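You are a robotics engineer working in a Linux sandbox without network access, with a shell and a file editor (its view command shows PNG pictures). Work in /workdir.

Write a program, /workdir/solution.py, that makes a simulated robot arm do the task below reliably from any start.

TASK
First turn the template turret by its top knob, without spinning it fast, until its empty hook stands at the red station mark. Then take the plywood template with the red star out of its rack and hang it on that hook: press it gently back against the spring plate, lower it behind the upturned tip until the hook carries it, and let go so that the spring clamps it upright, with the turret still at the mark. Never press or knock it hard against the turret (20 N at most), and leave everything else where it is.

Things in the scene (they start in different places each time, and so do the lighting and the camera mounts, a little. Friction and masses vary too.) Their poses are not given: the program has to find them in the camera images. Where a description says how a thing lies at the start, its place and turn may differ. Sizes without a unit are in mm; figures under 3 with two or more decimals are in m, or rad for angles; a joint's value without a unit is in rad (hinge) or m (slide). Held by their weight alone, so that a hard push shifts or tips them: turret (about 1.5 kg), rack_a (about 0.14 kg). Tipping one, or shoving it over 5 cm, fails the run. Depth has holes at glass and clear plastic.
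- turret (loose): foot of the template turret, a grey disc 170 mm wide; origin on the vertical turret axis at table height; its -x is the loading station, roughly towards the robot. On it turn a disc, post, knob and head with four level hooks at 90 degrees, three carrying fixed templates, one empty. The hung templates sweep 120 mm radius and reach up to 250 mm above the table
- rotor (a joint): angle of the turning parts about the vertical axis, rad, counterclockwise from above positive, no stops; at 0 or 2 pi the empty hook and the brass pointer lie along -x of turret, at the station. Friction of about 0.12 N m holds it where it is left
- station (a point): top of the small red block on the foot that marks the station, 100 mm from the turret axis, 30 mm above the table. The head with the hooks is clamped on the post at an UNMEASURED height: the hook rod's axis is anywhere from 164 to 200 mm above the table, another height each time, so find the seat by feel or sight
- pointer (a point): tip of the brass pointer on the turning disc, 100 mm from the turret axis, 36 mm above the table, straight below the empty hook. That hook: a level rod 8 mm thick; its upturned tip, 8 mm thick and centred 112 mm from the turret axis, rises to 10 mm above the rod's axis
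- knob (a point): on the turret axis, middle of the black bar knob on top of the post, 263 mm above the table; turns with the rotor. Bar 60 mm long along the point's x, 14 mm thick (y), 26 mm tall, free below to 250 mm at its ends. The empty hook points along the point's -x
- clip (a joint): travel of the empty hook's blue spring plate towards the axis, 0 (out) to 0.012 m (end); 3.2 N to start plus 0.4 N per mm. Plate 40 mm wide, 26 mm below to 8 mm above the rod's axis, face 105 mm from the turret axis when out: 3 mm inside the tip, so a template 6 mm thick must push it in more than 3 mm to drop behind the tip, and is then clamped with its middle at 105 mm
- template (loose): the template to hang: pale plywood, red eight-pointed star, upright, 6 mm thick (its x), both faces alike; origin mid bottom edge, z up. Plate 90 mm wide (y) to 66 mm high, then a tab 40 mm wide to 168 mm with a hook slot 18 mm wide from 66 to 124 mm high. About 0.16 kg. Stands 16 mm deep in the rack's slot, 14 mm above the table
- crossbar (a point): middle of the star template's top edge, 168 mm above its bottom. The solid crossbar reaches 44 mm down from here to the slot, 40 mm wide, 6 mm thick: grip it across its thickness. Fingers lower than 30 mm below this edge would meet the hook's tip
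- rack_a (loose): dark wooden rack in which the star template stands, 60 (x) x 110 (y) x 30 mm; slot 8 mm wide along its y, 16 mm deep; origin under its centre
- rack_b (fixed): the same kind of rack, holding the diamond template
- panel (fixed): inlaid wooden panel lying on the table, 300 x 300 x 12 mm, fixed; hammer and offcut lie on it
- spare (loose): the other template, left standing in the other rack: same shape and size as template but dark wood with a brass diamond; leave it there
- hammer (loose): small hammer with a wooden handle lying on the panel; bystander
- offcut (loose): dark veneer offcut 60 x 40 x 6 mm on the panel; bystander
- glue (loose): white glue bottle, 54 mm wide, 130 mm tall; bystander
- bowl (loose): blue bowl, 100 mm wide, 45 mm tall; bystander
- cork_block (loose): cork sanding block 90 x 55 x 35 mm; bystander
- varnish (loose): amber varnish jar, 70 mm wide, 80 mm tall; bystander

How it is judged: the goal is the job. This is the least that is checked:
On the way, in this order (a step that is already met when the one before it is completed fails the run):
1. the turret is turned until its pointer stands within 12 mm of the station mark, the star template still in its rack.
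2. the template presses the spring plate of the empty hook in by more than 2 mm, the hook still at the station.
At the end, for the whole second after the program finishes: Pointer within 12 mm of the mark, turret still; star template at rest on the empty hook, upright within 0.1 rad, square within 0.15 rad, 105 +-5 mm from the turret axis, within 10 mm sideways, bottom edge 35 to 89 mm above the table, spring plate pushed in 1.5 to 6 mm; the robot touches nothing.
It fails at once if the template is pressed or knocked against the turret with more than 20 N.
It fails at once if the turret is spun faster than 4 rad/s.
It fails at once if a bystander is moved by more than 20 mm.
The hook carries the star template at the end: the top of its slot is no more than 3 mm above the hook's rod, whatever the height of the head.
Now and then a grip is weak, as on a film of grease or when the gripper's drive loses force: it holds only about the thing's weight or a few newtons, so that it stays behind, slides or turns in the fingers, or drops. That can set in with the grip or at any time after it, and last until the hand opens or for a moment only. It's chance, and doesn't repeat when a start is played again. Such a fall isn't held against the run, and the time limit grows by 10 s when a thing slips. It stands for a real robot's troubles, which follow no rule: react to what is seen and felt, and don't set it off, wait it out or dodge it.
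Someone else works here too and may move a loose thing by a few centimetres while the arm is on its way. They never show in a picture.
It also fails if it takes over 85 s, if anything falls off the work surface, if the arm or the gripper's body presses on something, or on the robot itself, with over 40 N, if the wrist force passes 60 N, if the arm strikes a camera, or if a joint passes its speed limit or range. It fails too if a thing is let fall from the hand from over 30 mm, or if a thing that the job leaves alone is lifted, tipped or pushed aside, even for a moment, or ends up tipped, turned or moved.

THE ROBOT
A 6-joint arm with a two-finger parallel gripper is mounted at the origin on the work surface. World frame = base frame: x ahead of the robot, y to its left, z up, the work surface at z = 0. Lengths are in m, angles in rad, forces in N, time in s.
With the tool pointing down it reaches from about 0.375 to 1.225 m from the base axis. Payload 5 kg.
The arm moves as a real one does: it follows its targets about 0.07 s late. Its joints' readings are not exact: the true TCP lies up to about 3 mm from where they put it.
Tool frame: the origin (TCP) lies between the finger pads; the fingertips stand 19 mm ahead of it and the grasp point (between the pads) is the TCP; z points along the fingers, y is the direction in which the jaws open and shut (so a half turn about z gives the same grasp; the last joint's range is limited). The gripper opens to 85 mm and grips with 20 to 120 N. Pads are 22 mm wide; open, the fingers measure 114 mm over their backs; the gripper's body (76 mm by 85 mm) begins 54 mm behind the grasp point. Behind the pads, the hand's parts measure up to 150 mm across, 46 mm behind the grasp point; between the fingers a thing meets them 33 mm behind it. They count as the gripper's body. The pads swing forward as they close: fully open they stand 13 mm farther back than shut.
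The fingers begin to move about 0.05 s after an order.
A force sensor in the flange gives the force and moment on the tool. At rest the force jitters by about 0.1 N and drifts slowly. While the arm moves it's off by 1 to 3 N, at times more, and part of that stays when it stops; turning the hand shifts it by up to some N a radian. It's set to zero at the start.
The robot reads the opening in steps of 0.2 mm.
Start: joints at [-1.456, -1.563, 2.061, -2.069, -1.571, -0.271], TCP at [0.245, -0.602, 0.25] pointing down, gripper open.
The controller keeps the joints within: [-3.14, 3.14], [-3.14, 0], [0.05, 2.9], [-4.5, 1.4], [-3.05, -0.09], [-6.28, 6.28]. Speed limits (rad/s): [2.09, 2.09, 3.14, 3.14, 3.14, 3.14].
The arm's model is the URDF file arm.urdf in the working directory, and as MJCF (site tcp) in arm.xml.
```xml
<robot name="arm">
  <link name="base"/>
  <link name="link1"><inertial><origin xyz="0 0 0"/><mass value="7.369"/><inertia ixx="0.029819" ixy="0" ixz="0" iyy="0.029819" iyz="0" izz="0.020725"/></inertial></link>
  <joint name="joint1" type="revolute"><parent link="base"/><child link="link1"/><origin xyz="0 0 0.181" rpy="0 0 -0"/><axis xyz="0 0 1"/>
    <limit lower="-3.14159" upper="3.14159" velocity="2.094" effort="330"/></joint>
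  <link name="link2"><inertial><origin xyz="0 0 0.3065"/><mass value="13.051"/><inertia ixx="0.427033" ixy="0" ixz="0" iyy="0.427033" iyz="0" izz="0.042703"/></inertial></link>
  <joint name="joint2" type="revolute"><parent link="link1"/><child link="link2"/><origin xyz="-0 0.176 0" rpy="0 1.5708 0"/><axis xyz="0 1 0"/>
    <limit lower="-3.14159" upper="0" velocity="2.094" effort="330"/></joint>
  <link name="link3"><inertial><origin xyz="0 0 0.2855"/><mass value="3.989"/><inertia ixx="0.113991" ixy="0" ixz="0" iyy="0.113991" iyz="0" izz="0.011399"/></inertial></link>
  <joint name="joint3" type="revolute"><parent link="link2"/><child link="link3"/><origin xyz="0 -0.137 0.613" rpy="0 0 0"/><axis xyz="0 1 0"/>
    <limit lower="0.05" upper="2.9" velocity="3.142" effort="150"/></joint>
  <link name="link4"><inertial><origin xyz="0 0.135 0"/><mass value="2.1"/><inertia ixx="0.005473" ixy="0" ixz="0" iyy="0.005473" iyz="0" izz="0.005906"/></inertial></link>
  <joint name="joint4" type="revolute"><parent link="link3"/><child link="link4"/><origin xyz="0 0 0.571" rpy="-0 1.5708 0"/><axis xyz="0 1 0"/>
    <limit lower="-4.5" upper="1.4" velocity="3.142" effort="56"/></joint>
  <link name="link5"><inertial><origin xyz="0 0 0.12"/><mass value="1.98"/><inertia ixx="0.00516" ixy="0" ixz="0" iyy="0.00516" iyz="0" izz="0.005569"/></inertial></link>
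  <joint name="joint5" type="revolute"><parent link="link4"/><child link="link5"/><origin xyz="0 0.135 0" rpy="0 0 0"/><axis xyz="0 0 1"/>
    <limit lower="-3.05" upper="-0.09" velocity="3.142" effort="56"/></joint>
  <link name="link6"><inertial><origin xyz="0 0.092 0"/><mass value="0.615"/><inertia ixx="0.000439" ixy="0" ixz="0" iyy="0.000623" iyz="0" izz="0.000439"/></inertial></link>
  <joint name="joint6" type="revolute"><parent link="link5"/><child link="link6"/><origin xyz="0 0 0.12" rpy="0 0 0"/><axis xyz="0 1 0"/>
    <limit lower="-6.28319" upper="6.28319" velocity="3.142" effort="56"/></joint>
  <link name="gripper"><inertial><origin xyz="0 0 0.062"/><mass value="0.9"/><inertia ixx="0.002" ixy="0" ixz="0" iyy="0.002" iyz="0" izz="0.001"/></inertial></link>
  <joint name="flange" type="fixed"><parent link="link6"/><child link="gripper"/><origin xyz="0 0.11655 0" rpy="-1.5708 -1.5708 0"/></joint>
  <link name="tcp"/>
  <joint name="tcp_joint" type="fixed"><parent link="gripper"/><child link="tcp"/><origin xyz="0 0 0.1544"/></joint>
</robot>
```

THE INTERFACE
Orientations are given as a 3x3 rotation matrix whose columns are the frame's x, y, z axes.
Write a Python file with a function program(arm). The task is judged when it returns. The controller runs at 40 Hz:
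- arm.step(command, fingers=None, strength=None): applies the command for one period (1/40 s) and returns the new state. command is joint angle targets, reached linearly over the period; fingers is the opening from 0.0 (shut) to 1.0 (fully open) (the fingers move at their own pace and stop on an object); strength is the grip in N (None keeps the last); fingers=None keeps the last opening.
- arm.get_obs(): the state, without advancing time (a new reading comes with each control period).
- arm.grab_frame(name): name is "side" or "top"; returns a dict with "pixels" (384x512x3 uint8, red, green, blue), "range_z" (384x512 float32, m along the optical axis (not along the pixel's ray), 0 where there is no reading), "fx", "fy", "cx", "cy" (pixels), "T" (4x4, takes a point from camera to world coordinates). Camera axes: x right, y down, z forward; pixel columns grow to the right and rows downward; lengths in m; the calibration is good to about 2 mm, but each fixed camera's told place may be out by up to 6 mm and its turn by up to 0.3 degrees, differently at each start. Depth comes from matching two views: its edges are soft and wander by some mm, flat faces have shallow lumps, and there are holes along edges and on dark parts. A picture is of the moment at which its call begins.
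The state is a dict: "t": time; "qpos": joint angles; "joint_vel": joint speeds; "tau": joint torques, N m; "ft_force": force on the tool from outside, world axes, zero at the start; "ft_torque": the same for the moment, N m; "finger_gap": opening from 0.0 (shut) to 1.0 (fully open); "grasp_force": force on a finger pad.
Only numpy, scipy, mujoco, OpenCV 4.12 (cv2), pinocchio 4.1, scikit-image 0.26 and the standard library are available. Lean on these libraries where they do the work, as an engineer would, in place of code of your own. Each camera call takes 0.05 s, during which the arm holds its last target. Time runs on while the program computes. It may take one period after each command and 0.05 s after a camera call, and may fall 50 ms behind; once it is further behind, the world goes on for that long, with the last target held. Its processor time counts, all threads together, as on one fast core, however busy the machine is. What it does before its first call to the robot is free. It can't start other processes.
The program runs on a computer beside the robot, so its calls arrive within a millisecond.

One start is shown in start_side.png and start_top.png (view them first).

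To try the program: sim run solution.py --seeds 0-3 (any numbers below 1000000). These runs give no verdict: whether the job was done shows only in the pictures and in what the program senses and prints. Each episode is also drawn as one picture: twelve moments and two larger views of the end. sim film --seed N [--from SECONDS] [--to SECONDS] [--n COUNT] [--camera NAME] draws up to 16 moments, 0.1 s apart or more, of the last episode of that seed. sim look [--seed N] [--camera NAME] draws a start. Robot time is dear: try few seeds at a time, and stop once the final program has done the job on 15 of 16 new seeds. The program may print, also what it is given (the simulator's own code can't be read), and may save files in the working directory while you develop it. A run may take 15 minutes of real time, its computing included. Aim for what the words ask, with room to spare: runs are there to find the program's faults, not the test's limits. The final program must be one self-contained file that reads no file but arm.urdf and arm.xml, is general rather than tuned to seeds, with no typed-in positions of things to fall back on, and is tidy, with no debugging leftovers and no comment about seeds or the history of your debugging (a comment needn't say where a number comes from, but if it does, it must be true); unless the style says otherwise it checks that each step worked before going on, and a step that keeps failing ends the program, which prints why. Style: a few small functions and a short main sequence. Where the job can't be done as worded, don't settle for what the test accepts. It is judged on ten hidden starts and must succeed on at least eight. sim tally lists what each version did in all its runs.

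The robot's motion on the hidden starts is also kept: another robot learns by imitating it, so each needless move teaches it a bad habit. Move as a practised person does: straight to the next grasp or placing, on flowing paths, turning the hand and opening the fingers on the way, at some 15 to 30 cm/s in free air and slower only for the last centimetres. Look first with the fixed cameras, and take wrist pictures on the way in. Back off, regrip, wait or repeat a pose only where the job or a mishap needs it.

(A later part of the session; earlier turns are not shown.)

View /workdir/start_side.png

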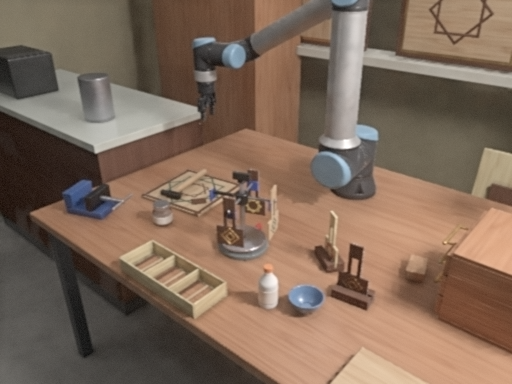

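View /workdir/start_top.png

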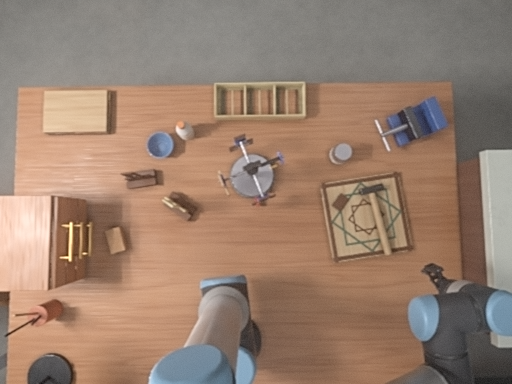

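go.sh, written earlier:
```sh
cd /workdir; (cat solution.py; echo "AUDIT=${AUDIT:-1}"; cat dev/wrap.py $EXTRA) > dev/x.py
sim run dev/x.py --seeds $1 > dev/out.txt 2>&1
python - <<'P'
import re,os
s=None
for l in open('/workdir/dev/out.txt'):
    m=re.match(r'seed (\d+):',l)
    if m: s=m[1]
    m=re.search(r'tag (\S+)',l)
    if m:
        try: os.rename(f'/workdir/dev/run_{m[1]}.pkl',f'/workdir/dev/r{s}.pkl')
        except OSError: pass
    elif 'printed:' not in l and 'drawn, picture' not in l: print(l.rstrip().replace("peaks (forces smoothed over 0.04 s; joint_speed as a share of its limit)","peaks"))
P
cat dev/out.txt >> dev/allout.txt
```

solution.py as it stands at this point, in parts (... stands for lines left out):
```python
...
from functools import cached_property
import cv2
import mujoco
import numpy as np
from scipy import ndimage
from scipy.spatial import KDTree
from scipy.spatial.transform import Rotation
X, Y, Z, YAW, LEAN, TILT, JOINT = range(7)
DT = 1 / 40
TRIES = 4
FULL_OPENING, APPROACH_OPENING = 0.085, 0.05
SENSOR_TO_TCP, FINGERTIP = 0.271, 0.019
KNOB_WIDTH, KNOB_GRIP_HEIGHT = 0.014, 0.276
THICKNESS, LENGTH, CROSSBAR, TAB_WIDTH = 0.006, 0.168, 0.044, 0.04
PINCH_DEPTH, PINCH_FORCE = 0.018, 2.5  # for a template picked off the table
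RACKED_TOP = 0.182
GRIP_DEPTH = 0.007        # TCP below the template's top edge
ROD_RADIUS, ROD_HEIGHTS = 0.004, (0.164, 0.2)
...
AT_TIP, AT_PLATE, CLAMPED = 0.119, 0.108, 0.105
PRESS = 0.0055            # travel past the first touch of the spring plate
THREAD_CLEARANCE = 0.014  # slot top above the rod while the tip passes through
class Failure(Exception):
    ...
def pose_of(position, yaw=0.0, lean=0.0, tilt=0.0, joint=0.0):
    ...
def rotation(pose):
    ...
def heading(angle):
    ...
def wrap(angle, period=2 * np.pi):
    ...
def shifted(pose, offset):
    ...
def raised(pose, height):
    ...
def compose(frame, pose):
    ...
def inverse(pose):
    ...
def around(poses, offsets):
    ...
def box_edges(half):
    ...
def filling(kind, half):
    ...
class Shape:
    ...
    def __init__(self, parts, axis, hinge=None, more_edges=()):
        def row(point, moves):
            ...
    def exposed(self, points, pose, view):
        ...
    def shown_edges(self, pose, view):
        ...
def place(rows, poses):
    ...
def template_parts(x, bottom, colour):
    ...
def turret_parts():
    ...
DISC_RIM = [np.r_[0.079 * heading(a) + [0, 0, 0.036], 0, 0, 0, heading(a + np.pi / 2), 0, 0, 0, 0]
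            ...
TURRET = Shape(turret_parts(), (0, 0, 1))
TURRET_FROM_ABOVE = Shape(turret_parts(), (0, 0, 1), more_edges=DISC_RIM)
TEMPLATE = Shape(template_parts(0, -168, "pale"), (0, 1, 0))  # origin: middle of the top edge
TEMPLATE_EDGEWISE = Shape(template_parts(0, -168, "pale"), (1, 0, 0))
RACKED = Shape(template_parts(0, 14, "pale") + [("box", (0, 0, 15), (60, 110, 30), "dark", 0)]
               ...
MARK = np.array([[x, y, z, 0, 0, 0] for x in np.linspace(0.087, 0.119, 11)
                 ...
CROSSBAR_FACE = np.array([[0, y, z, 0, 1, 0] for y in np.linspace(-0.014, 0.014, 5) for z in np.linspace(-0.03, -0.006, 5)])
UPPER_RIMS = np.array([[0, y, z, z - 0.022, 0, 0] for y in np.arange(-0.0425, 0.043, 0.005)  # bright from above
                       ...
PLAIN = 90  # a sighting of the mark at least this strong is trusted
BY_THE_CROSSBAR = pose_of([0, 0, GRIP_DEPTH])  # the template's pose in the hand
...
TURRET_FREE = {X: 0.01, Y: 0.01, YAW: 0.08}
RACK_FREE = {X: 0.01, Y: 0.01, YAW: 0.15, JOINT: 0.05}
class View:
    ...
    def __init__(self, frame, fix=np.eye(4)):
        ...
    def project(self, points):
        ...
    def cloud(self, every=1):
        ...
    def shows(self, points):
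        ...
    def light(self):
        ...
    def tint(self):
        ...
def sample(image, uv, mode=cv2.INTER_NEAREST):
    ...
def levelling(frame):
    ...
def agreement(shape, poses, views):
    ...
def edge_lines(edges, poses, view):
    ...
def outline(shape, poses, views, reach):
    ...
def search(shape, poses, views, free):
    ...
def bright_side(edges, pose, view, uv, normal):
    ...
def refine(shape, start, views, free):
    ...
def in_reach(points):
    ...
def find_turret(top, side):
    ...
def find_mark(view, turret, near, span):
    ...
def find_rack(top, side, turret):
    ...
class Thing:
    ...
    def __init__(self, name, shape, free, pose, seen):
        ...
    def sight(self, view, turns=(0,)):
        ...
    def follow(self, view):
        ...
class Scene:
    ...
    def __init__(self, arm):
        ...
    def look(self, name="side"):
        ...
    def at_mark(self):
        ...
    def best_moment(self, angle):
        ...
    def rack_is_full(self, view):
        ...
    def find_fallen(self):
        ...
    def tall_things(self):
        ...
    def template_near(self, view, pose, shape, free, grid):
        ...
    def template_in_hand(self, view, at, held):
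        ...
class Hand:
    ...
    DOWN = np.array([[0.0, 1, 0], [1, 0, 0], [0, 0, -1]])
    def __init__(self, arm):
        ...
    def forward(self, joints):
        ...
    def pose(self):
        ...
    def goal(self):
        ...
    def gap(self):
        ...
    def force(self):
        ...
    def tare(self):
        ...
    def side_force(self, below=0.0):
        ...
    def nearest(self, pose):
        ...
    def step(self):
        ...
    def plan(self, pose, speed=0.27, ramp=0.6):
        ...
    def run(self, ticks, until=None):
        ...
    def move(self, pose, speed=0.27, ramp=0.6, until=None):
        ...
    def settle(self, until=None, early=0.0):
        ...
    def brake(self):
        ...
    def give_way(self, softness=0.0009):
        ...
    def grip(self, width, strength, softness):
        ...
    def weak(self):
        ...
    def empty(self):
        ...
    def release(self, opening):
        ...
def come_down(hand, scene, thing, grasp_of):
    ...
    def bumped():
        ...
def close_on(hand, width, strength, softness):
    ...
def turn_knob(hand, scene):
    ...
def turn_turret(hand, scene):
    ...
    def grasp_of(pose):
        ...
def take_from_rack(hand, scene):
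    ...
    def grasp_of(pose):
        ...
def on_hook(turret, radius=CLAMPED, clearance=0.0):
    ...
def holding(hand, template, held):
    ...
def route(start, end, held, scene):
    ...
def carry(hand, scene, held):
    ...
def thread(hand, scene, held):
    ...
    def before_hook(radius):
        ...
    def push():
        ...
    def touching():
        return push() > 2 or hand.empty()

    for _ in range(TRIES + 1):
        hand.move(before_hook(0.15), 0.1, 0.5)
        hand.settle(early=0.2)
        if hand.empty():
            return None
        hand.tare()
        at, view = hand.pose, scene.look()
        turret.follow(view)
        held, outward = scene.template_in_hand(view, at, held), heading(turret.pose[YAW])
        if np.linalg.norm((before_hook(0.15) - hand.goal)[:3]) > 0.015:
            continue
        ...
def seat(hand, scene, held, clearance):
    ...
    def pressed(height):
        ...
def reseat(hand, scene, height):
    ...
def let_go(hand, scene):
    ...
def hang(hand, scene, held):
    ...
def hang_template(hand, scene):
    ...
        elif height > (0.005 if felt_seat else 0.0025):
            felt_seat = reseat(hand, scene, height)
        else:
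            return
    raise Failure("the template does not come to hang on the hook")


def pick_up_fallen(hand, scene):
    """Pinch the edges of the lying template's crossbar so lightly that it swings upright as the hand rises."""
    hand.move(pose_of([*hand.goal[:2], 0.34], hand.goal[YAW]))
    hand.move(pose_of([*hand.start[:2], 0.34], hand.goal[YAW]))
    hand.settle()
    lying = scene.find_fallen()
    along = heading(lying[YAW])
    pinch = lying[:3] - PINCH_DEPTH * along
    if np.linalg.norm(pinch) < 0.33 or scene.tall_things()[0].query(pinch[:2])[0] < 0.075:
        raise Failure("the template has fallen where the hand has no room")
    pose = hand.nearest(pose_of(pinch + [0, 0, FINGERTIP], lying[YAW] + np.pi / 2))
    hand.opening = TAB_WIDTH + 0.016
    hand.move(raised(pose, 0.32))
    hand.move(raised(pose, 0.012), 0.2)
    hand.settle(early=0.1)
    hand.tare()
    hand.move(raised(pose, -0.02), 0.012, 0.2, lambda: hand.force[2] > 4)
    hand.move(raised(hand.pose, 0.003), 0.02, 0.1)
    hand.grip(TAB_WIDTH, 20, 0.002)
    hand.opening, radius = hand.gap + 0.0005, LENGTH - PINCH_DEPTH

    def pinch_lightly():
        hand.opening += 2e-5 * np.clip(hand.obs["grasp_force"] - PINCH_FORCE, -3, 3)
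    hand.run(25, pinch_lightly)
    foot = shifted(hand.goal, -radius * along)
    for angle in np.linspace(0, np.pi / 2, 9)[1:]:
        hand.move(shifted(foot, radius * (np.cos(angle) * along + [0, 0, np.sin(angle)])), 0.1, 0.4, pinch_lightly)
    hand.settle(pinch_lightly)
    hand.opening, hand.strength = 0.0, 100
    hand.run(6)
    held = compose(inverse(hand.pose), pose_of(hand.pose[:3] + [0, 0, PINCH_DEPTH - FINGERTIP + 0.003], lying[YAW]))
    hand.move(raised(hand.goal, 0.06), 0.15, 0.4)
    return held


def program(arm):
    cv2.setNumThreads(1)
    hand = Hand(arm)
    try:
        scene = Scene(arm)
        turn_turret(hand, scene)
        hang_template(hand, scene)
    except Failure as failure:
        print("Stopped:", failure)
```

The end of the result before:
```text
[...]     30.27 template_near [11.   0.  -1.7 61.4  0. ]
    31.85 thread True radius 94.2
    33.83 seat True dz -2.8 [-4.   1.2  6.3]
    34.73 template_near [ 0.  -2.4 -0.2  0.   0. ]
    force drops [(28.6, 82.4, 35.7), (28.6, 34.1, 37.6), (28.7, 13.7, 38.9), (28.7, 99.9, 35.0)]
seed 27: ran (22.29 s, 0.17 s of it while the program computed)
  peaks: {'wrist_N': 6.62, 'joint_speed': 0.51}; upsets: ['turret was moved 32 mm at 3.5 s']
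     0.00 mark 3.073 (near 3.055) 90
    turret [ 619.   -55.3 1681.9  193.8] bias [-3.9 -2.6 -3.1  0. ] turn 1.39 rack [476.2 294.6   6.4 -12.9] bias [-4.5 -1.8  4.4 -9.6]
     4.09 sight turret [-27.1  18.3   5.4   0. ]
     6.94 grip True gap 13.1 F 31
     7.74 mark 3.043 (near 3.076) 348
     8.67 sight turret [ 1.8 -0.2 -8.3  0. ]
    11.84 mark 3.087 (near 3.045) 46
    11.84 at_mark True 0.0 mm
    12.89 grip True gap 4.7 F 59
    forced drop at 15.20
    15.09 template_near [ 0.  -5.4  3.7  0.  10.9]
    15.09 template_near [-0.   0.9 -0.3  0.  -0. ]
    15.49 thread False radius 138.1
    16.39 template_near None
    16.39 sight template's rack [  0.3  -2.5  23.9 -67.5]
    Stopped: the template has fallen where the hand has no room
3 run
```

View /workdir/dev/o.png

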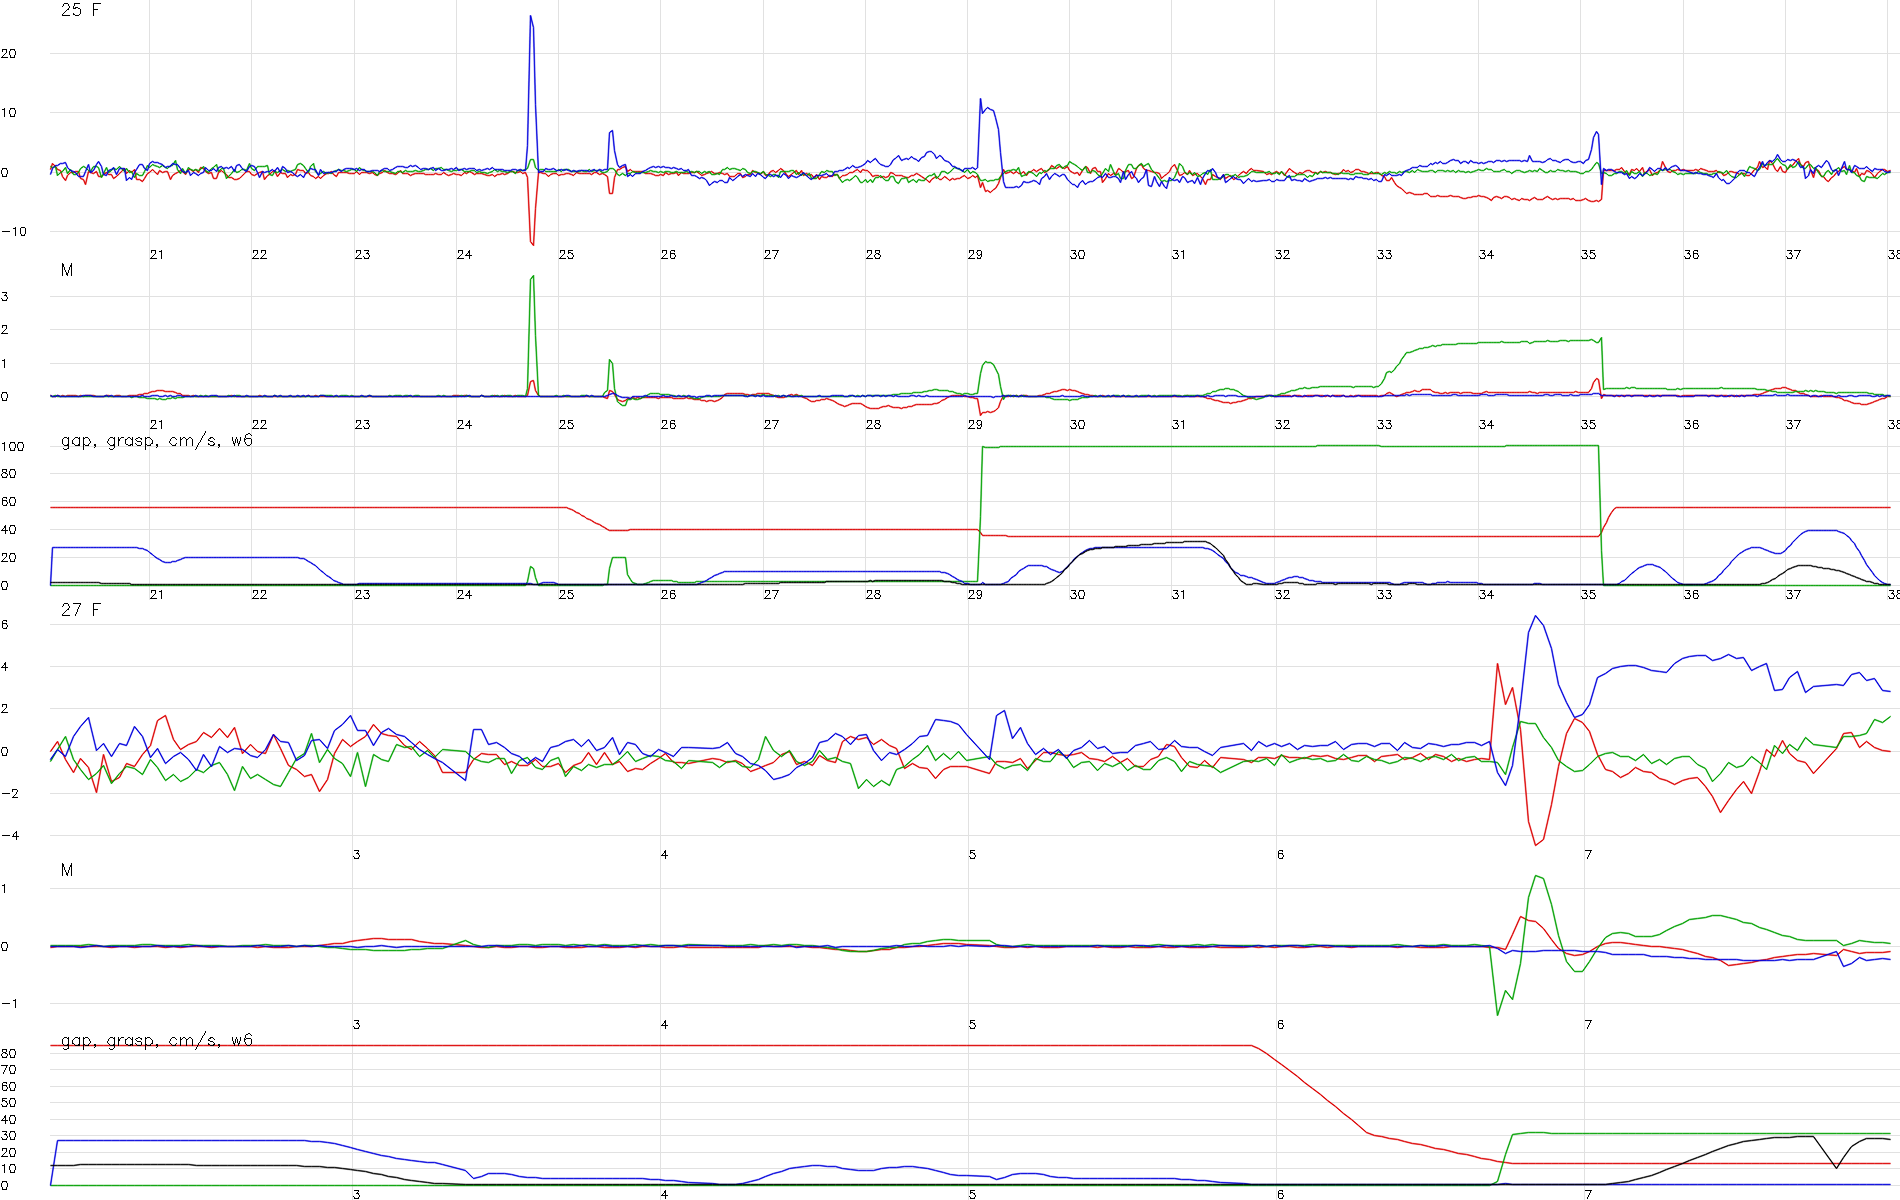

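```bash
cd /workdir; python - <<'E'
s=open('solution.py').read()
def rep(a,b):
    global s
    assert a in s,a
    s=s.replace(a,b)
a=s.index('def pick_up_fallen'); b=s.index('def program')
s=s[:a]+'''def pinch_pose(hand, scene, point, yaw):
    """The most upright hand pose with its fingertips at this point of the table that has room and is within reach."""
    tree, tops = scene.tall_things()
    for tilt in (0, 0.25, -0.25, 0.5, -0.5):
        pose = hand.nearest(pose_of(point, yaw, tilt=tilt))
        axis = point + np.outer([0.05, 0.12, 0.2, SENSOR_TO_TCP], rotation(pose)[:, 2])
        distance, nearest = tree.query(axis[:, :2])
        if np.hypot(*axis[-1, :2]) > 0.375 and ((distance > 0.075) | (axis[:, 2] > tops[nearest] + 0.04)).all():
            return pose
    raise Failure("the template has fallen where the hand has no room")


def pick_up_fallen(hand, scene):
    """Pinch the edges of the lying template's crossbar so lightly that it swings upright as the hand rises."""
    def pinch_lightly():
        hand.opening += 2e-5 * np.clip(hand.obs["grasp_force"] - PINCH_FORCE, -3, 3)

    for spot in (hand.goal, hand.start):  # out of the top camera's way
        hand.move(pose_of([spot[X], spot[Y], 0.34], hand.goal[YAW]))
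    hand.settle()
    lying = scene.find_fallen()
    along, radius = heading(lying[YAW]), LENGTH - PINCH_DEPTH
    pinch = pinch_pose(hand, scene, lying[:3] - PINCH_DEPTH * along, lying[YAW] + np.pi / 2)
    tcp = pose_of([0, 0.007 * np.sign(pinch[TILT]), FINGERTIP - 0.003])  # from the pinched spot on the pads

    def pinching(pose):
        return np.r_[compose(pose, tcp)[:3], pose[YAW:]]
    hand.opening = TAB_WIDTH + 0.016
    hand.move(shifted(pinching(pinch), 0.32 * rotation(pinch)[:, 2]))
    hand.move(raised(pinching(pinch), 0.006), 0.2)
    hand.settle(early=0.1)
    hand.tare()
    hand.move(raised(hand.goal, -0.02), 0.006, 0.2, lambda: hand.force[2] > 3)
    hand.move(raised(hand.pose, 0.003), 0.02, 0.1)
    hand.grip(TAB_WIDTH, 20, 0.002)
    pinch, hand.opening = pinch + hand.goal - pinching(pinch), hand.gap + 0.0005
    hand.run(16, pinch_lightly)
    for share in np.linspace(0, 1, 9)[1:]:
        arc = radius * ((np.cos(share * np.pi / 2) - 1) * along + [0, 0, 1.04 * np.sin(share * np.pi / 2)])
        pose = shifted(pinch, arc) - share * pinch[TILT] * np.eye(7)[TILT]
        hand.move(pinching(pose), 0.1, 0.4, pinch_lightly)
    hand.settle(pinch_lightly)
    hand.opening, hand.strength = 0.0, 70
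    hand.run(6)
    held = compose(inverse(hand.goal), pose_of(pose[:3] + [0, 0, PINCH_DEPTH], lying[YAW]))
    hand.move(raised(hand.goal, 0.06), 0.15, 0.4)
    return held


'''+s[b:]
rep('''        if np.linalg.norm((before_hook(0.15) - hand.goal)[:3]) > 0.015:
''','''        correction = abs(before_hook(0.15) - hand.goal)
        if correction[:3].max() > 0.015 or correction[LEAN:].max() > 0.05:
''')
open('solution.py','w').write(s)
E
EXTRA=dev/drop.py bash dev/go.sh 23,26,28,29 | grep -v "route\|axis-est\|audit\|END"; python dev/audit.py 23 26 28 29
```

View /workdir/dev/a.png

```text
seed 23: ran (23.67 s, 0.15 s of it while the program computed)
  peaks: {'wrist_N': 6.71, 'joint_speed': 0.47}; upsets: ['turret was moved 27 mm at 3.3 s']
     0.00 mark 2.956 (near 3.013) 239
    turret [545.  -70.8 396.6 192.5] bias [5.8 0.4 3.8 0. ] turn 2.56 rack [519.  425.3 -10.6  -2.2] bias [ 2.3 -1.9 -0.   2.4]
     3.85 sight turret [21.2 15.8 22.8  0. ]
     6.85 grip True gap 13.1 F 31
    12.95 mark 3.056 (near 2.972) 3
    12.95 at_mark True 0.0 mm
    14.03 grip True gap 4.7 F 59
    forced drop at 16.18
    16.90 thread False radius 152.5
    17.80 template_near None
    Stopped: the template has fallen where the hand has no room
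seed 26: ran (81.45 s, 0.2 s of it while the program computed)
  peaks: {'wrist_N': 27.28, 'joint_speed': 0.79}
     0.00 mark 3.278 (near 2.914) 168
    turret [ 504.8 -118.9 1380.6  183.3] bias [ 5.  -3.2  3.3  0. ] turn 1.90 rack [ 452.6  244.8 -384.5  -18.1] bias [-0.6 -4.9  3.2  9.4]
     4.83 grip True gap 13.1 F 32
    10.03 mark 3.191 (near 3.278) 107
    10.03 at_mark True -8.7 mm
    11.36 grip True gap 4.7 F 58
    forced drop at 12.43
    13.86 sight turret [ 1.   1.1 26.   0. ]
    13.86 template_near None
    13.86 sight template's rack [  1.5  -1.4 -21.8  97.8]
    24.33 grip False gap 21.3 F 10
    29.38 template_near None
    29.38 sight template's rack [ 0.1 -1.2 21.1 53. ]
    40.56 grip False gap 0.0 F 6
    45.61 template_near None
    45.61 sight template's rack [  1.4  -1.6 -26.7 124.4]
    56.86 grip False gap 19.1 F 14
    61.91 template_near None
    61.91 sight template's rack [  2.2  -1.  -31.9 130.2]
    72.78 grip False gap 0.0 F 6
    Stopped: the template does not come to hang on the hook
    force drops [(40.4, 8.5, 7.1), (40.5, 6.0, 3.4), (72.6, 11.7, 10.1), (72.7, 8.4, 6.4), (72.7, 5.2, 2.6)]
seed 28: ran (39.06 s, 0.13 s of it while the program computed)
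  peaks: {'wrist_N': 16.59, 'joint_speed': 0.65}
     0.00 mark 2.941 (near 3.023) 167
    turret [ 667.9  -79.  4127.7  181.8] bias [5.9 3.3 6.  0. ] turn -1.18 rack [447.7 306.5  -9.1   1.2] bias [  1.9  -1.2 -17.9  -1.4]
     5.28 grip True gap 13.1 F 31
    10.31 mark 2.912 (near 2.950) 104
    10.31 at_mark True -3.9 mm
    11.18 grip True gap 4.7 F 59
    forced drop at 12.50
    13.93 template_near None
    13.93 sight template's rack [ 0.6  5.  14.2  7.4]
    25.06 grip True gap 39.1 F 20
    30.43 template_near [ 9.8  0.  -3.6 54.7  0. ]
    30.93 template_near [ 0.6  0.  -0.4  2.4  0. ]
    32.33 thread True radius 95.6
    34.36 seat True dz -3.1 [-5.1  1.4  8.1]
    35.26 template_near [ 0.  -3.  -0.7  0.   0. ]
    force drops [(12.7, 0.0, 8.0)]
seed 29: ran (20.33 s, 0.16 s of it while the program computed)
  peaks: {'wrist_N': 5.59, 'joint_speed': 0.48}
     0.00 mark 3.065 (near 3.110) 125
    turret [ 680.9  -22.7 4569.7  165.6] bias [-3.9 -3.9 10.   0. ] turn -1.49 rack [ 595.2  237.6 -611.3  -13.1] bias [-4.4 -1.   0.1 -3.8]
     5.41 grip True gap 13.1 F 31
    10.01 mark 3.057 (near 3.091) 150
    10.01 at_mark True -3.4 mm
    11.06 grip True gap 4.7 F 59
    forced drop at 12.97
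    13.06 template_near [-0.  -5.1 -0.2  0.  -4.3]
    13.06 template_near [ 0.  -0.3  0.1  0.   0. ]
    13.26 thread False radius 149.4
    14.16 template_near None
    14.16 sight template's rack [ -0.5  -2.2  -2.2 -58.7]
    Stopped: the template has fallen out of sight
4 run
23 score -0.34 radial 104.5 lateral 1.5 gap above rod -9.7 tilt -0.042 mark off 51.9 mm (strength 3)
26 score -0.22 radial 106.9 lateral 2.1 gap above rod 0.4 tilt 0.019 mark off -9.3 mm (strength 67)
28 score 0.70 radial 106.3 lateral -0.5 gap above rod -1.8 tilt -0.039 mark off -2.6 mm (strength 39)
29 score -0.36 radial 99.6 lateral -6.3 gap above rod 5.7 tilt -0.035 mark off 31.2 mm (strength 20)
```

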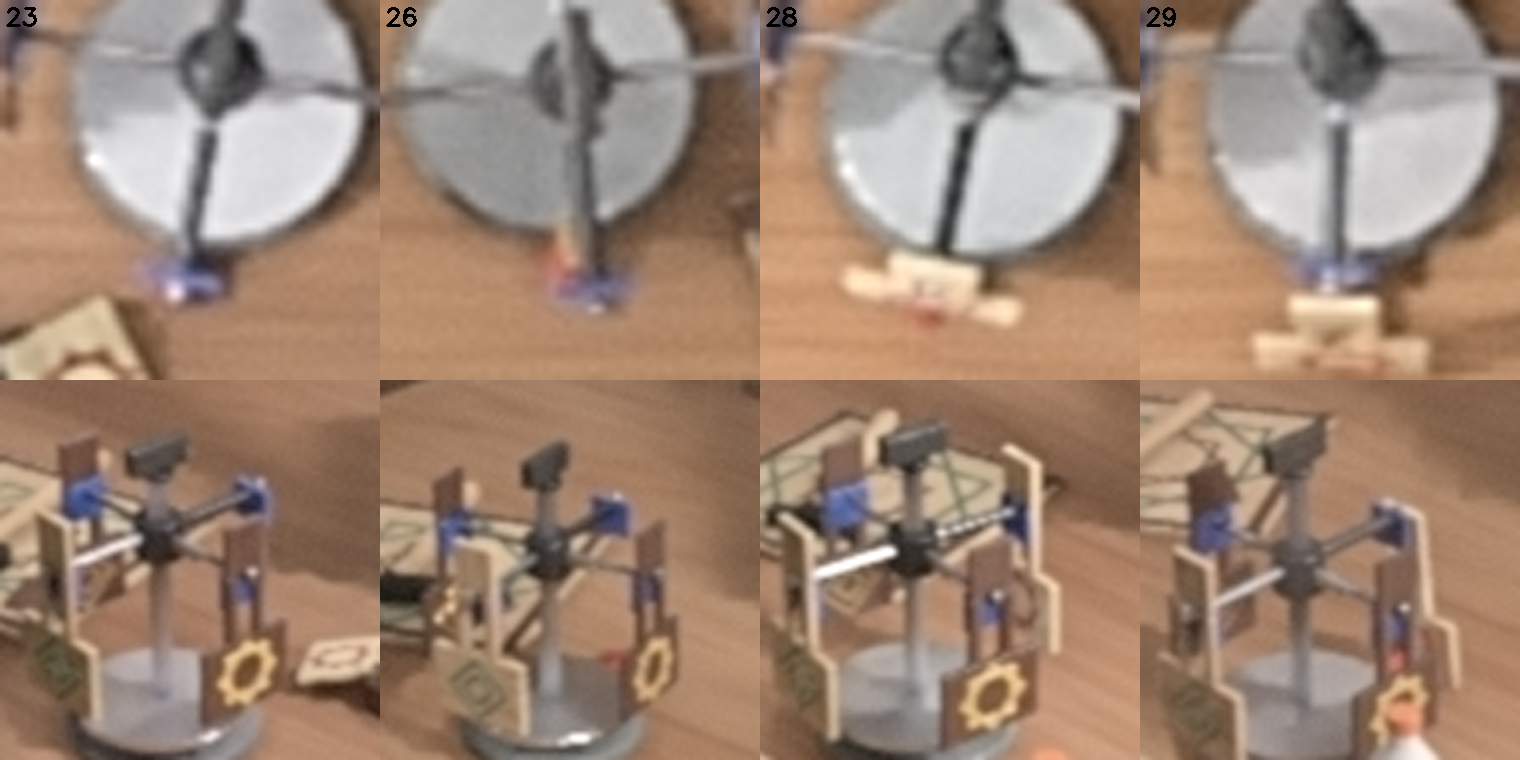

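```bash
cd /workdir && cat -n solution.py | sed -n 1,420p
```

```bash
cd /workdir && cat -n solution.py | sed -n 420,900p
```

```bash
cd /workdir && cat dev/go.sh dev/wrap.py dev/drop.py dev/audit.py; ls dev; sim tally | tail -30
```

```text
     1	"""Turn the template turret to its mark, then hang the star template on the empty hook.
     2	
     3	Things are found by fitting box models to the fixed cameras' depth, colour and edges. Turning the
     4	knob with a yielding hand tells where the turret really stands, which calibrates the cameras;
     5	the spring plate and the seat on the hook are found by feel.
     6	
     7	A pose is (x, y, z, yaw, lean, tilt, joint), with lean about y and tilt about x.
     8	"""
     9	from functools import cached_property
    10	
    11	import cv2
    12	import mujoco
    13	import numpy as np
    14	from scipy import ndimage
    15	from scipy.spatial import KDTree
    16	from scipy.spatial.transform import Rotation
    17	
    18	X, Y, Z, YAW, LEAN, TILT, JOINT = range(7)
    19	DT = 1 / 40
    20	TRIES = 4
    21	
    22	FULL_OPENING, APPROACH_OPENING = 0.085, 0.05
    23	SENSOR_TO_TCP, FINGERTIP = 0.271, 0.019
    24	KNOB_WIDTH, KNOB_GRIP_HEIGHT = 0.014, 0.276
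    25	THICKNESS, LENGTH, CROSSBAR, TAB_WIDTH = 0.006, 0.168, 0.044, 0.04
    26	PINCH_DEPTH, PINCH_FORCE = 0.018, 2.5  # for a template picked off the table
    27	RACKED_TOP = 0.182
    28	GRIP_DEPTH = 0.007        # TCP below the template's top edge
    29	ROD_RADIUS, ROD_HEIGHTS = 0.004, (0.164, 0.2)
    30	# The template's middle, from the turret axis: meeting the tip, meeting the spring plate, clamped.
    31	AT_TIP, AT_PLATE, CLAMPED = 0.119, 0.108, 0.105
    32	PRESS = 0.0055            # travel past the first touch of the spring plate
    33	THREAD_CLEARANCE = 0.014  # slot top above the rod while the tip passes through
    34	
    35	
    36	class Failure(Exception):
    37	    pass
    38	
    39	
    40	# ---------------------------------------------------------------- geometry
    41	
    42	def pose_of(position, yaw=0.0, lean=0.0, tilt=0.0, joint=0.0):
    43	    return np.r_[position, yaw, lean, tilt, joint]
    44	
    45	
    46	def rotation(pose):
    47	    return Rotation.from_euler("ZYX", pose[..., YAW:JOINT]).as_matrix()
    48	
    49	
    50	def heading(angle):
    51	    return np.array([np.cos(angle), np.sin(angle), 0.0])
    52	
    53	
    54	def wrap(angle, period=2 * np.pi):
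    55	    return (angle + period / 2) % period - period / 2
    56	
    57	
    58	def shifted(pose, offset):
    59	    return pose + pose_of(offset)
    60	
    61	
    62	def raised(pose, height):
    63	    return shifted(pose, [0, 0, height])
    64	
    65	
    66	def compose(frame, pose):
    67	    """The world pose of a pose given in a frame."""
    68	    angles = Rotation.from_matrix(rotation(frame) @ rotation(pose)).as_euler("ZYX")
    69	    return pose_of(frame[:3] + rotation(frame) @ pose[:3], *angles)
    70	
    71	
    72	def inverse(pose):
    73	    back = rotation(pose).T
    74	    return pose_of(-back @ pose[:3], *Rotation.from_matrix(back).as_euler("ZYX"))
    75	
    76	
    77	def around(poses, offsets):
    78	    """All poses on a grid about the given ones; offsets maps a coordinate to its grid."""
    79	    poses = np.atleast_2d(poses)
    80	    for axis, grid in offsets.items():
    81	        poses = (poses[:, None] + np.outer(grid, np.eye(7)[axis])).reshape(-1, 7)
    82	    return poses
    83	
    84	
    85	# ---------------------------------------------------------------- models of the things
    86	
    87	def box_edges(half):
    88	    for axis in range(3):
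    89	        count = round(half[axis] / 0.003)
    90	        for along in (2 * np.arange(count) + 1) / count - 1 if count > 1 else []:
    91	            for a, b in ((1, 1), (1, -1), (-1, 1), (-1, -1)):
    92	                yield half * np.roll([along, a, b], axis), np.eye(3)[axis], np.roll([0, a, b], axis)
    93	
    94	
    95	def filling(kind, half):
    96	    counts = np.maximum(np.round(half / 0.011), 1)
    97	    cells = (2 * np.array(list(np.ndindex(*counts.astype(int)))) + 1) / counts - 1
    98	    return half * cells[(np.hypot(cells[:, 0], cells[:, 1]) < 0.9) | (kind != "cylinder")]
    99	
   100	
   101	class Shape:
   102	    """A thing with one joint, built of parts (kind, centre in mm, size in mm, colour, moves with the joint).
   103	
   104	    A part is a "box", an upright "cylinder", an "ellipsoid", or "air": a box known to be empty. The joint slides
   105	    along its axis or, given a hinge point, turns about it. Each row of `edges` and `filling` starts with a point
   106	    and its motion per unit of the joint; an edge's row goes on with its tangent."""
   107	
   108	    def __init__(self, parts, axis, hinge=None, more_edges=()):
   109	        def row(point, moves):
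   110	            motion = axis if hinge is None else np.cross(axis, point - hinge)
   111	            return np.r_[point, np.multiply(motion, moves)]
   112	
   113	        geoms, edges, fill = ["", ""], list(more_edges), {}
   114	        for kind, centre, size, colour, moves in parts:
   115	            centre, half = np.array(centre) / 1000, np.array(size) / 2000
   116	            fill.setdefault(colour, []).extend(row(centre + point, moves) for point in filling(kind, half))
   117	            if kind != "air":
   118	                extent = " ".join(map(str, (half[1:] if kind == "cylinder" else half) - 2e-4))
   119	                geoms[moves] += '<geom type="%s" pos="%f %f %f" size="%s"/>' % (kind, *centre, extent)
   120	            if kind == "box":
   121	                edges += [np.r_[row(centre + point, moves), tangent, corner * (colour == "pale"), moves]
   122	                          for point, tangent, corner in box_edges(half)]
   123	        edges = np.array(edges)
   124	        owners = sum((abs(edges[:, :3] * 1000 - centre) < np.array(size) / 2 + 0.01).all(1) & (edges[:, -1] == moves)
   125	                     for kind, centre, size, _, moves in parts if kind == "box")
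   126	        self.edges, self.filling = edges[owners < 2], {colour: np.array(rows) for colour, rows in fill.items()}
   127	        joint = 'axis="%f %f %f" ' % axis + ('type="slide"' if hinge is None else 'pos="%f %f %f"' % hinge)
   128	        self.model = mujoco.MjModel.from_xml_string(
   129	            f"<mujoco><worldbody>{geoms[0]}<body><joint {joint}/>{geoms[1]}</body></worldbody></mujoco>")
   130	        self.data, self.axis = mujoco.MjData(self.model), axis
   131	
   132	    def exposed(self, points, pose, view):
   133	        """Which world points the shape, at this pose, does not hide from the camera."""
   134	        self.data.qpos[0] = pose[JOINT]
   135	        mujoco.mj_kinematics(self.model, self.data)
   136	        eye, turn = view.T[:3, 3], rotation(pose)
   137	        hit, geom = np.empty(len(points)), np.empty(len(points), np.int32)
   138	        mujoco.mj_multiRay(self.model, self.data, (eye - pose[:3]) @ turn, ((points - eye) @ turn).ravel(),
   139	                           None, 1, -1, geom, hit, None, len(points), 10.0)
   140	        return (hit < 0) | (hit > 1)
   141	
   142	    def shown_edges(self, pose, view):
   143	        points = place(self.edges, pose)
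   144	        shown = [shape.exposed(points, at, view) for shape, at in [(self, pose), *view.screens]]
   145	        return self.edges[np.all(shown, axis=0)]
   146	
   147	
   148	def place(rows, poses):
   149	    """World positions of a shape's rows, for one pose or a stack of poses."""
   150	    local = rows[:, :3] + rows[:, 3:6] * poses[..., JOINT, None, None]
   151	    return local @ np.swapaxes(rotation(poses), -1, -2) + poses[..., None, :3]
   152	
   153	
   154	def template_parts(x, bottom, colour):
   155	    boxes = [(0, 33, 90, 66), (14.5, 95, 11, 58), (-14.5, 95, 11, 58), (0, 146, 40, 44)]
   156	    return [("box", (x, y, bottom + z), (6, width, height), colour, 1) for y, z, width, height in boxes]
   157	
   158	
   159	def turret_parts():
   160	    """x points along the empty hook; the joint is the height of the hooks' rods."""
   161	    parts = [("cylinder", (0, 0, 18), (158, 158, 36), "any", 0), ("cylinder", (0, 0, 0), (40, 40, 32), "any", 1),
   162	             ("box", (0, 0, 263), (60, 14, 26), "any", 0), ("ellipsoid", (82, 0, 34), (40, 12, 8), "any", 0),
   163	             ("cylinder", (112, 0, 3), (9, 9, 14), "any", 1), ("air", (105, 0, -85), (6, 70, 50), "air", 1)]
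   164	    for quarter in range(4):
   165	        turn = np.round(rotation(pose_of([0, 0, 0], quarter * np.pi / 2)))
   166	        hook = [("box", (57, 0, 0), (74, 8, 8), "any", 1), ("box", (100 if quarter else 103, 0, -9), (4, 40, 34), "blue", 1)]
   167	        hook += template_parts(105, -120, "any") if quarter else []
   168	        parts += [(kind, turn @ centre, abs(turn @ size), *rest) for kind, centre, size, *rest in hook]
   169	    return parts
   170	
   171	
   172	# The disc's rim is rounded, so it makes a true edge only when seen from above.
   173	DISC_RIM = [np.r_[0.079 * heading(a) + [0, 0, 0.036], 0, 0, 0, heading(a + np.pi / 2), 0, 0, 0, 0]
   174	            for a in np.arange(0, 2 * np.pi, 0.03)]
   175	TURRET = Shape(turret_parts(), (0, 0, 1))
   176	TURRET_FROM_ABOVE = Shape(turret_parts(), (0, 0, 1), more_edges=DISC_RIM)
   177	TEMPLATE = Shape(template_parts(0, -168, "pale"), (0, 1, 0))  # origin: middle of the top edge
   178	TEMPLATE_EDGEWISE = Shape(template_parts(0, -168, "pale"), (1, 0, 0))
   179	RACKED = Shape(template_parts(0, 14, "pale") + [("box", (0, 0, 15), (60, 110, 30), "dark", 0)]
   180	               + [("air", (0, y, 150), (6, 10, 70), "air", 1) for y in (-60, 60)], (0, 1, 0), hinge=(0, 0, 0.022))
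   181	MARK = np.array([[x, y, z, 0, 0, 0] for x in np.linspace(0.087, 0.119, 11)
   182	                 for y in np.linspace(-0.006, 0.006, 5) for z in np.linspace(0.002, 0.03, 5)])
   183	CROSSBAR_FACE = np.array([[0, y, z, 0, 1, 0] for y in np.linspace(-0.014, 0.014, 5) for z in np.linspace(-0.03, -0.006, 5)])
   184	UPPER_RIMS = np.array([[0, y, z, z - 0.022, 0, 0] for y in np.arange(-0.0425, 0.043, 0.005)  # bright from above
   185	                       for z in [RACKED_TOP if abs(y) < 0.02 else 0.08]])
   186	PLAIN = 90  # a sighting of the mark at least this strong is trusted
   187	
   188	BY_THE_CROSSBAR = pose_of([0, 0, GRIP_DEPTH])  # the template's pose in the hand
   189	
   190	# Which coordinates a fit may change, and by about how much.
   191	TURRET_FREE = {X: 0.01, Y: 0.01, YAW: 0.08}
   192	RACK_FREE = {X: 0.01, Y: 0.01, YAW: 0.15, JOINT: 0.05}
   193	
   194	
   195	# ---------------------------------------------------------------- seeing
   196	
   197	class View:
   198	    """One picture; fix is a world-frame correction to the camera's told pose."""
   199	
   200	    def __init__(self, frame, fix=np.eye(4)):
   201	        self.pixels, self.depth, self.T = frame["pixels"], frame["range_z"], fix @ frame["T"]
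   202	        self.focal, self.centre = np.array([frame["fx"], frame["fy"]]), np.array([frame["cx"], frame["cy"]])
   203	        self.screens = []  # (shape, pose) of things known to stand in front
   204	
   205	    def project(self, points):
   206	        local = (points - self.T[:3, 3]) @ self.T[:3, :3]
   207	        return local[..., :2] / local[..., 2:] * self.focal + self.centre, local[..., 2]
   208	
   209	    def cloud(self, every=1):
   210	        """World points of the pixels, NaN where there is no depth."""
   211	        v, u = np.ogrid[:self.depth.shape[0]:every, :self.depth.shape[1]:every]
   212	        z = np.where(self.depth[v, u] > 0, self.depth[v, u], np.nan)
   213	        x, y = (u - self.centre[0]) / self.focal[0], (v - self.centre[1]) / self.focal[1]
   214	        return np.dstack([x * z, y * z, z]) @ self.T[:3, :3].T + self.T[:3, 3]
   215	
   216	    def shows(self, points):
   217	        """Whether the camera finds a surface at these points more often than it sees through them."""
   218	        uv, distance = self.project(points[None])
   219	        depth = sample(self.depth, uv)
   220	        return (abs(depth - distance) < 0.06).sum() > (depth > distance + 0.06).sum()
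   221	
   222	    @cached_property
   223	    def light(self):
   224	        """Linear brightness and two colour differences, for finding edges."""
   225	        linear = cv2.LUT(self.pixels, np.linspace(0, 1, 256, dtype=np.float32) ** 2.2)
   226	        return cv2.transform(linear, np.float32([[0.3, 0.59, 0.11], [-0.6, 1.1, 0], [0, -0.4, 0.6]]))
   227	
   228	    @cached_property
   229	    def tint(self):
   230	        """How much each pixel has of each named colour; the woods are told apart by their hue against the table's."""
   231	        colours, table = self.pixels.astype(np.float32), abs(self.cloud(4)[..., 2]) < 0.01
   232	        hue, saturation, _ = cv2.split(cv2.cvtColor(colours, cv2.COLOR_RGB2HSV))
   233	        hue -= np.median(hue[::4, ::4][table])
   234	        wood = (abs(hue) < 30) & (saturation > 0.1)
   235	        red, green, _ = colours[::4, ::4][table].T
   236	        return {"pale": np.clip(hue / 4, -1, 1) * wood, "dark": np.clip(-hue / 4, 0, 1) * wood,
   237	                "blue": ((abs(hue - 210) < 30) & (saturation > 0.25)).astype(np.float32),
   238	                "red": np.maximum(colours[..., 0] - 1.03 * np.median(red / (green + 1)) * colours[..., 1], 0)}
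   239	
   240	
   241	def sample(image, uv, mode=cv2.INTER_NEAREST):
   242	    return cv2.remap(image, uv.astype(np.float32), None, mode)
   243	
   244	
   245	def levelling(frame):
   246	    """The correction that brings the table, as this camera sees it, to z = 0."""
   247	    points, eye = View(frame).cloud(2).reshape(-1, 3), frame["T"][:3, 3]
   248	    points = points[(abs(points[:, 2]) < 0.025) & (np.hypot(points[:, 0], points[:, 1]) < 1.1)]
   249	    terms, plane = np.c_[points[:, :2] - eye[:2], np.ones(len(points))], np.r_[0, 0, np.median(points[:, 2])]
   250	    for band in (0.012, 0.008, 0.007, 0.007):
   251	        flat = abs(terms @ plane - points[:, 2]) < band
   252	        plane = np.linalg.lstsq(terms[flat], points[flat, 2], rcond=None)[0]
   253	    fix = np.eye(4)
   254	    fix[:3, :3] = Rotation.from_rotvec([-plane[1], plane[0], 0]).as_matrix()
   255	    fix[:3, 3] = eye - fix[:3, :3] @ eye - [0, 0, plane[2]]
   256	    return fix
   257	
   258	
   259	def agreement(shape, poses, views):
   260	    """How well depth and colour bear out the shape at each pose."""
   261	    score = 0.0
   262	    for colour, rows in shape.filling.items():
   263	        points = place(rows, poses)
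   264	        for view in views:
   265	            uv, distance = view.project(points)
   266	            depth = sample(view.depth, uv)
   267	            behind = np.where(depth > 0, depth - distance, -1)
   268	            solid = (abs(behind) < 0.02).mean(1) - (behind > 0.03).mean(1)
   269	            if colour in ("air", "any"):
   270	                score += solid * (-0.3 if colour == "air" else 1)
   271	            else:
   272	                score += 0.5 * solid + (sample(view.tint[colour], uv) * (behind < 0.05)).mean(1)
   273	    return score / len(views)
   274	
   275	
   276	def edge_lines(edges, poses, view):
   277	    """Pixel positions, unit normals and relative lengths of the edge samples."""
   278	    points = place(edges, poses)
   279	    uv = view.project(points)[0]
   280	    along = view.project(points + 1e-3 * edges[:, 6:9] @ np.swapaxes(rotation(poses), -1, -2))[0] - uv
   281	    length = np.hypot(along[..., 0], along[..., 1]) + 1e-9
   282	    return uv, along[..., ::-1] * [1, -1] / length[..., None], length / length.max()
   283	
   284	
   285	def outline(shape, poses, views, reach):
   286	    """How much contrast lies across the shape's edges, at each of some neighbouring poses."""
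   287	    score = 0.0
   288	    for view in views:
   289	        uv, normal, length = edge_lines(shape.shown_edges(poses[0], view)[::3], poses, view)
   290	        a, b = (sample(view.light, uv + side * reach * normal, cv2.INTER_LINEAR) for side in (1, -1))
   291	        contrast = np.linalg.norm(a - b, axis=2) / (a[..., 0] + b[..., 0] + 0.1)
   292	        score += (length * contrast / (contrast + 0.15)).sum(1) / length.sum(1)
   293	    return score / len(views)
   294	
   295	
   296	def search(shape, poses, views, free):
   297	    """The best of the poses, improved on ever finer grids, and its agreement with the pictures."""
   298	    scores = np.concatenate([agreement(shape, poses[i:i + 500], views) for i in range(0, len(poses), 500)])
   299	    for scale in (0.8, 0.5, 0.35, 0.2):
   300	        poses = around(poses[scores.argmax()], {axis: [0, -scale * step, scale * step] for axis, step in free.items()})
   301	        scores = agreement(shape, poses, views) + 4 * outline(shape, poses, views, 0.6 + scale)
   302	    best = poses[scores.argmax()]
   303	    return best, agreement(shape, best[None], views)[0]
   304	
   305	
   306	def bright_side(edges, pose, view, uv, normal):
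   307	    """+1 or -1 where the plywood's bright rim lies on that side of an edge, 0 where that is not known."""
   308	    points, turn, corner = place(edges, pose), rotation(pose), edges[:, 9:12]
   309	    rim_shows = (((corner * [0, 1, 1]) @ turn.T) * (view.T[:3, 3] - points)).sum(1) > 0.15
   310	    inward = view.project(points - 1e-3 * corner[:, :1] * turn[:, 0])[0] - uv
   311	    return np.sign((inward * normal).sum(1)) * rim_shows
   312	
   313	
   314	def refine(shape, start, views, free):
   315	    """Snap the shape's visible edges to the pictures' edges, to a fraction of a pixel."""
   316	    axes, stiffness, pose = list(free), 1 / np.array(list(free.values())) ** 2, start.copy()
   317	    shown = [shape.shown_edges(pose, view) for view in views]
   318	    for width in (1.4, 1.2, 1.0, 0.8, 0.7, 0.6, 0.6, 0.6):
   319	        lhs, rhs = np.diag(stiffness), stiffness * (start - pose)[axes]
   320	        offsets = 0.5 * np.arange(-round(4 * width) - 2, round(4 * width) + 3)
   321	        for view, edges in zip(views, shown):
   322	            uv, normal, length = edge_lines(edges, pose, view)
   323	            nudged, distance = view.project(place(edges, pose + 1e-5 * np.eye(7)[axes]))
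   324	            jacobian = np.einsum("knd,nd->nk", nudged - uv, normal) / 1e-5
   325	            profile = sample(view.light, uv[:, None] + offsets[:, None] * normal[:, None], cv2.INTER_CUBIC)
   326	            change = profile[:, 2:] - profile[:, :-2]
   327	            change[change[..., 0] * bright_side(edges, pose, view, uv, normal)[:, None] < 0] = 0
   328	            pull = (change ** 2).sum(2) * np.exp(-0.5 * (offsets[1:-1] / width) ** 2)
   329	            total, depth = pull.sum(1) + 1e-9, sample(view.depth, uv[None])[0]
   330	            unhidden = (depth == 0) | (depth > distance[0] - 0.05)
   331	            weight = length * unhidden * total / (total + 0.03 * width * (profile[..., 0].mean(1) + 0.1) ** 2)
   332	            lhs += jacobian.T * weight @ jacobian
   333	            rhs += jacobian.T * weight @ (1.6 * pull @ offsets[1:-1] / total)
   334	        pose[axes] += np.linalg.solve(lhs, rhs)
   335	    return pose
   336	
   337	
   338	def in_reach(points):
   339	    return (points[..., 0] > 0.2) & (abs(np.hypot(points[..., 0], points[..., 1]) - 0.7) < 0.4)
   340	
   341	
   342	def find_turret(top, side):
   343	    """The turret's pose according to each camera."""
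   344	    cloud = top.cloud()
   345	    labels, count = ndimage.label((abs(cloud[..., 2] - 0.27) < 0.015) & in_reach(cloud) & (top.pixels.max(2) < 150))
   346	    blobs = [cloud[labels == k] for k in range(1, count + 1)]
   347	    knobs = [pose_of([*np.median(blob, axis=0)[:2], 0], joint=np.mean(ROD_HEIGHTS)) for blob in blobs if 8 < len(blob) < 200]
   348	    if not knobs:
   349	        raise Failure("the turret's knob is not in sight")
   350	    poses = around(knobs, {YAW: np.arange(0, 2 * np.pi, 0.1), JOINT: [-0.012, 0, 0.012]})
   351	    pose, score = search(TURRET, poses, [top, side], TURRET_FREE | {JOINT: 0.01})
   352	    if score < 0.4:
   353	        raise Failure("the turret is not in sight")
   354	    from_side = refine(TURRET, pose, [side], TURRET_FREE | {JOINT: 0.01})
   355	    from_side[JOINT] = np.clip(from_side[JOINT], *ROD_HEIGHTS)
   356	    from_side = refine(TURRET, search(TURRET, from_side[None], [side], TURRET_FREE)[0], [side], TURRET_FREE)
   357	    pose = search(TURRET_FROM_ABOVE, np.r_[pose[:JOINT], from_side[JOINT]][None], [top], TURRET_FREE)[0]
   358	    return refine(TURRET_FROM_ABOVE, pose, [top], TURRET_FREE), from_side
   359	
   360	
   361	def find_mark(view, turret, near, span):
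   362	    """Bearing of the red mark from the turret axis and how plainly it shows, allowing for what hides it."""
   363	    bearings = near + np.arange(-span, span + 0.001, 0.02)
   364	    from_above = view.T[2, 2] < -0.9
   365	    points = place(MARK[4::5] if from_above else MARK, around(pose_of(turret[:3]), {YAW: bearings}))
   366	    bare = TURRET.exposed(points.reshape(-1, 3), turret, view).reshape(len(bearings), -1)
   367	    uv = view.project(points)[0]
   368	    left, top = uv.mean((0, 1)).astype(int) - 32
   369	    redness, fits = view.tint["red"][top:top + 64, left:left + 64], []
   370	    for pixels, shows in zip(np.round(2 * (uv - [left, top]) + 0.5).astype(int).clip(0, 127), bare):
   371	        block = np.zeros((128, 128), np.float32)
   372	        block[pixels[shows, 1], pixels[shows, 0]] = 1
   373	        block = cv2.resize(cv2.morphologyEx(block, cv2.MORPH_CLOSE, np.ones((3, 3))), (64, 64), interpolation=cv2.INTER_AREA)
   374	        block = cv2.GaussianBlur(block, (0, 0), 1.3)
   375	        fits.append((block * redness).sum() / (np.linalg.norm(block) + 0.5))
   376	    return np.average(bearings, weights=np.maximum(fits - 0.85 * max(fits), 0) + 1e-9), max(fits)
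   377	
   378	
   379	def find_rack(top, side, turret):
   380	    """The pose of the rack that holds the pale template, according to each camera."""
   381	    points = np.vstack([view.cloud()[view.tint["pale"] > 0.5] for view in (top, side)])
   382	    points = points[(abs(points[:, 2] - 0.13) < 0.06) & in_reach(points)
   383	                    & (np.linalg.norm(points[:, :2] - turret[:2], axis=1) > 0.14)]
   384	    spots = [pose_of([*cell * 0.012, 0]) for cell in np.unique(np.round(points[:, :2] / 0.012), axis=0)]
   385	    if not spots:
   386	        raise Failure("the star template is not in sight")
   387	    pose, score = search(RACKED, around(spots, {YAW: np.arange(-1.5, 1.6, 0.26)}), [top, side], RACK_FREE)
   388	    if score < 1.2:
   389	        raise Failure("the star template is not in sight")
   390	    from_side = refine(RACKED, search(RACKED, pose[None], [side], RACK_FREE)[0], [side], RACK_FREE)
   391	    grid = np.arange(-0.016, 0.017, 0.002)
   392	    poses = around(from_side, {X: grid, Y: grid})
   393	    uv = top.project(place(UPPER_RIMS, poses))[0]
   394	    pose = poses[sample(top.light, uv, cv2.INTER_LINEAR)[..., 0].mean(1).argmax()]
   395	    return refine(RACKED, pose, [top], {X: 0.004, Y: 0.004, YAW: 0.02, JOINT: 0.01}), from_side
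   396	
   397	
   398	class Thing:
   399	    """A thing on the table: its pose for the robot, and how much the side camera's fit differs from that."""
   400	
   401	    def __init__(self, name, shape, free, pose, seen):
   402	        self.name, self.shape, self.free, self.pose, self.bias = name, shape, free, pose, seen - pose
   403	
   404	    def sight(self, view, turns=(0,)):
   405	        """The side camera's fit, sought some centimetres around, or over the given turns."""
   406	        grid = np.arange(-0.072, 0.073, 0.012) if len(turns) == 1 else [0]
   407	        poses = around(self.pose + self.bias, {X: grid, Y: grid, YAW: turns})
   408	        pose, score = search(self.shape, poses, [view], self.free)
   409	        if score < 0.5:
   410	            raise Failure(f"lost sight of the {self.name}")
   411	        return refine(self.shape, pose, [view], self.free)
   412	
   413	    def follow(self, view):
   414	        """Look for the thing again; tells whether it has been moved."""
   415	        change = self.sight(view) - self.bias - self.pose
   416	        moved = np.hypot(change[X], change[Y]) > 0.003 or abs(change[YAW]) > self.free[YAW] / 3
   417	        if moved:
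   418	            self.pose = self.pose + change
   419	        return moved
   420
```

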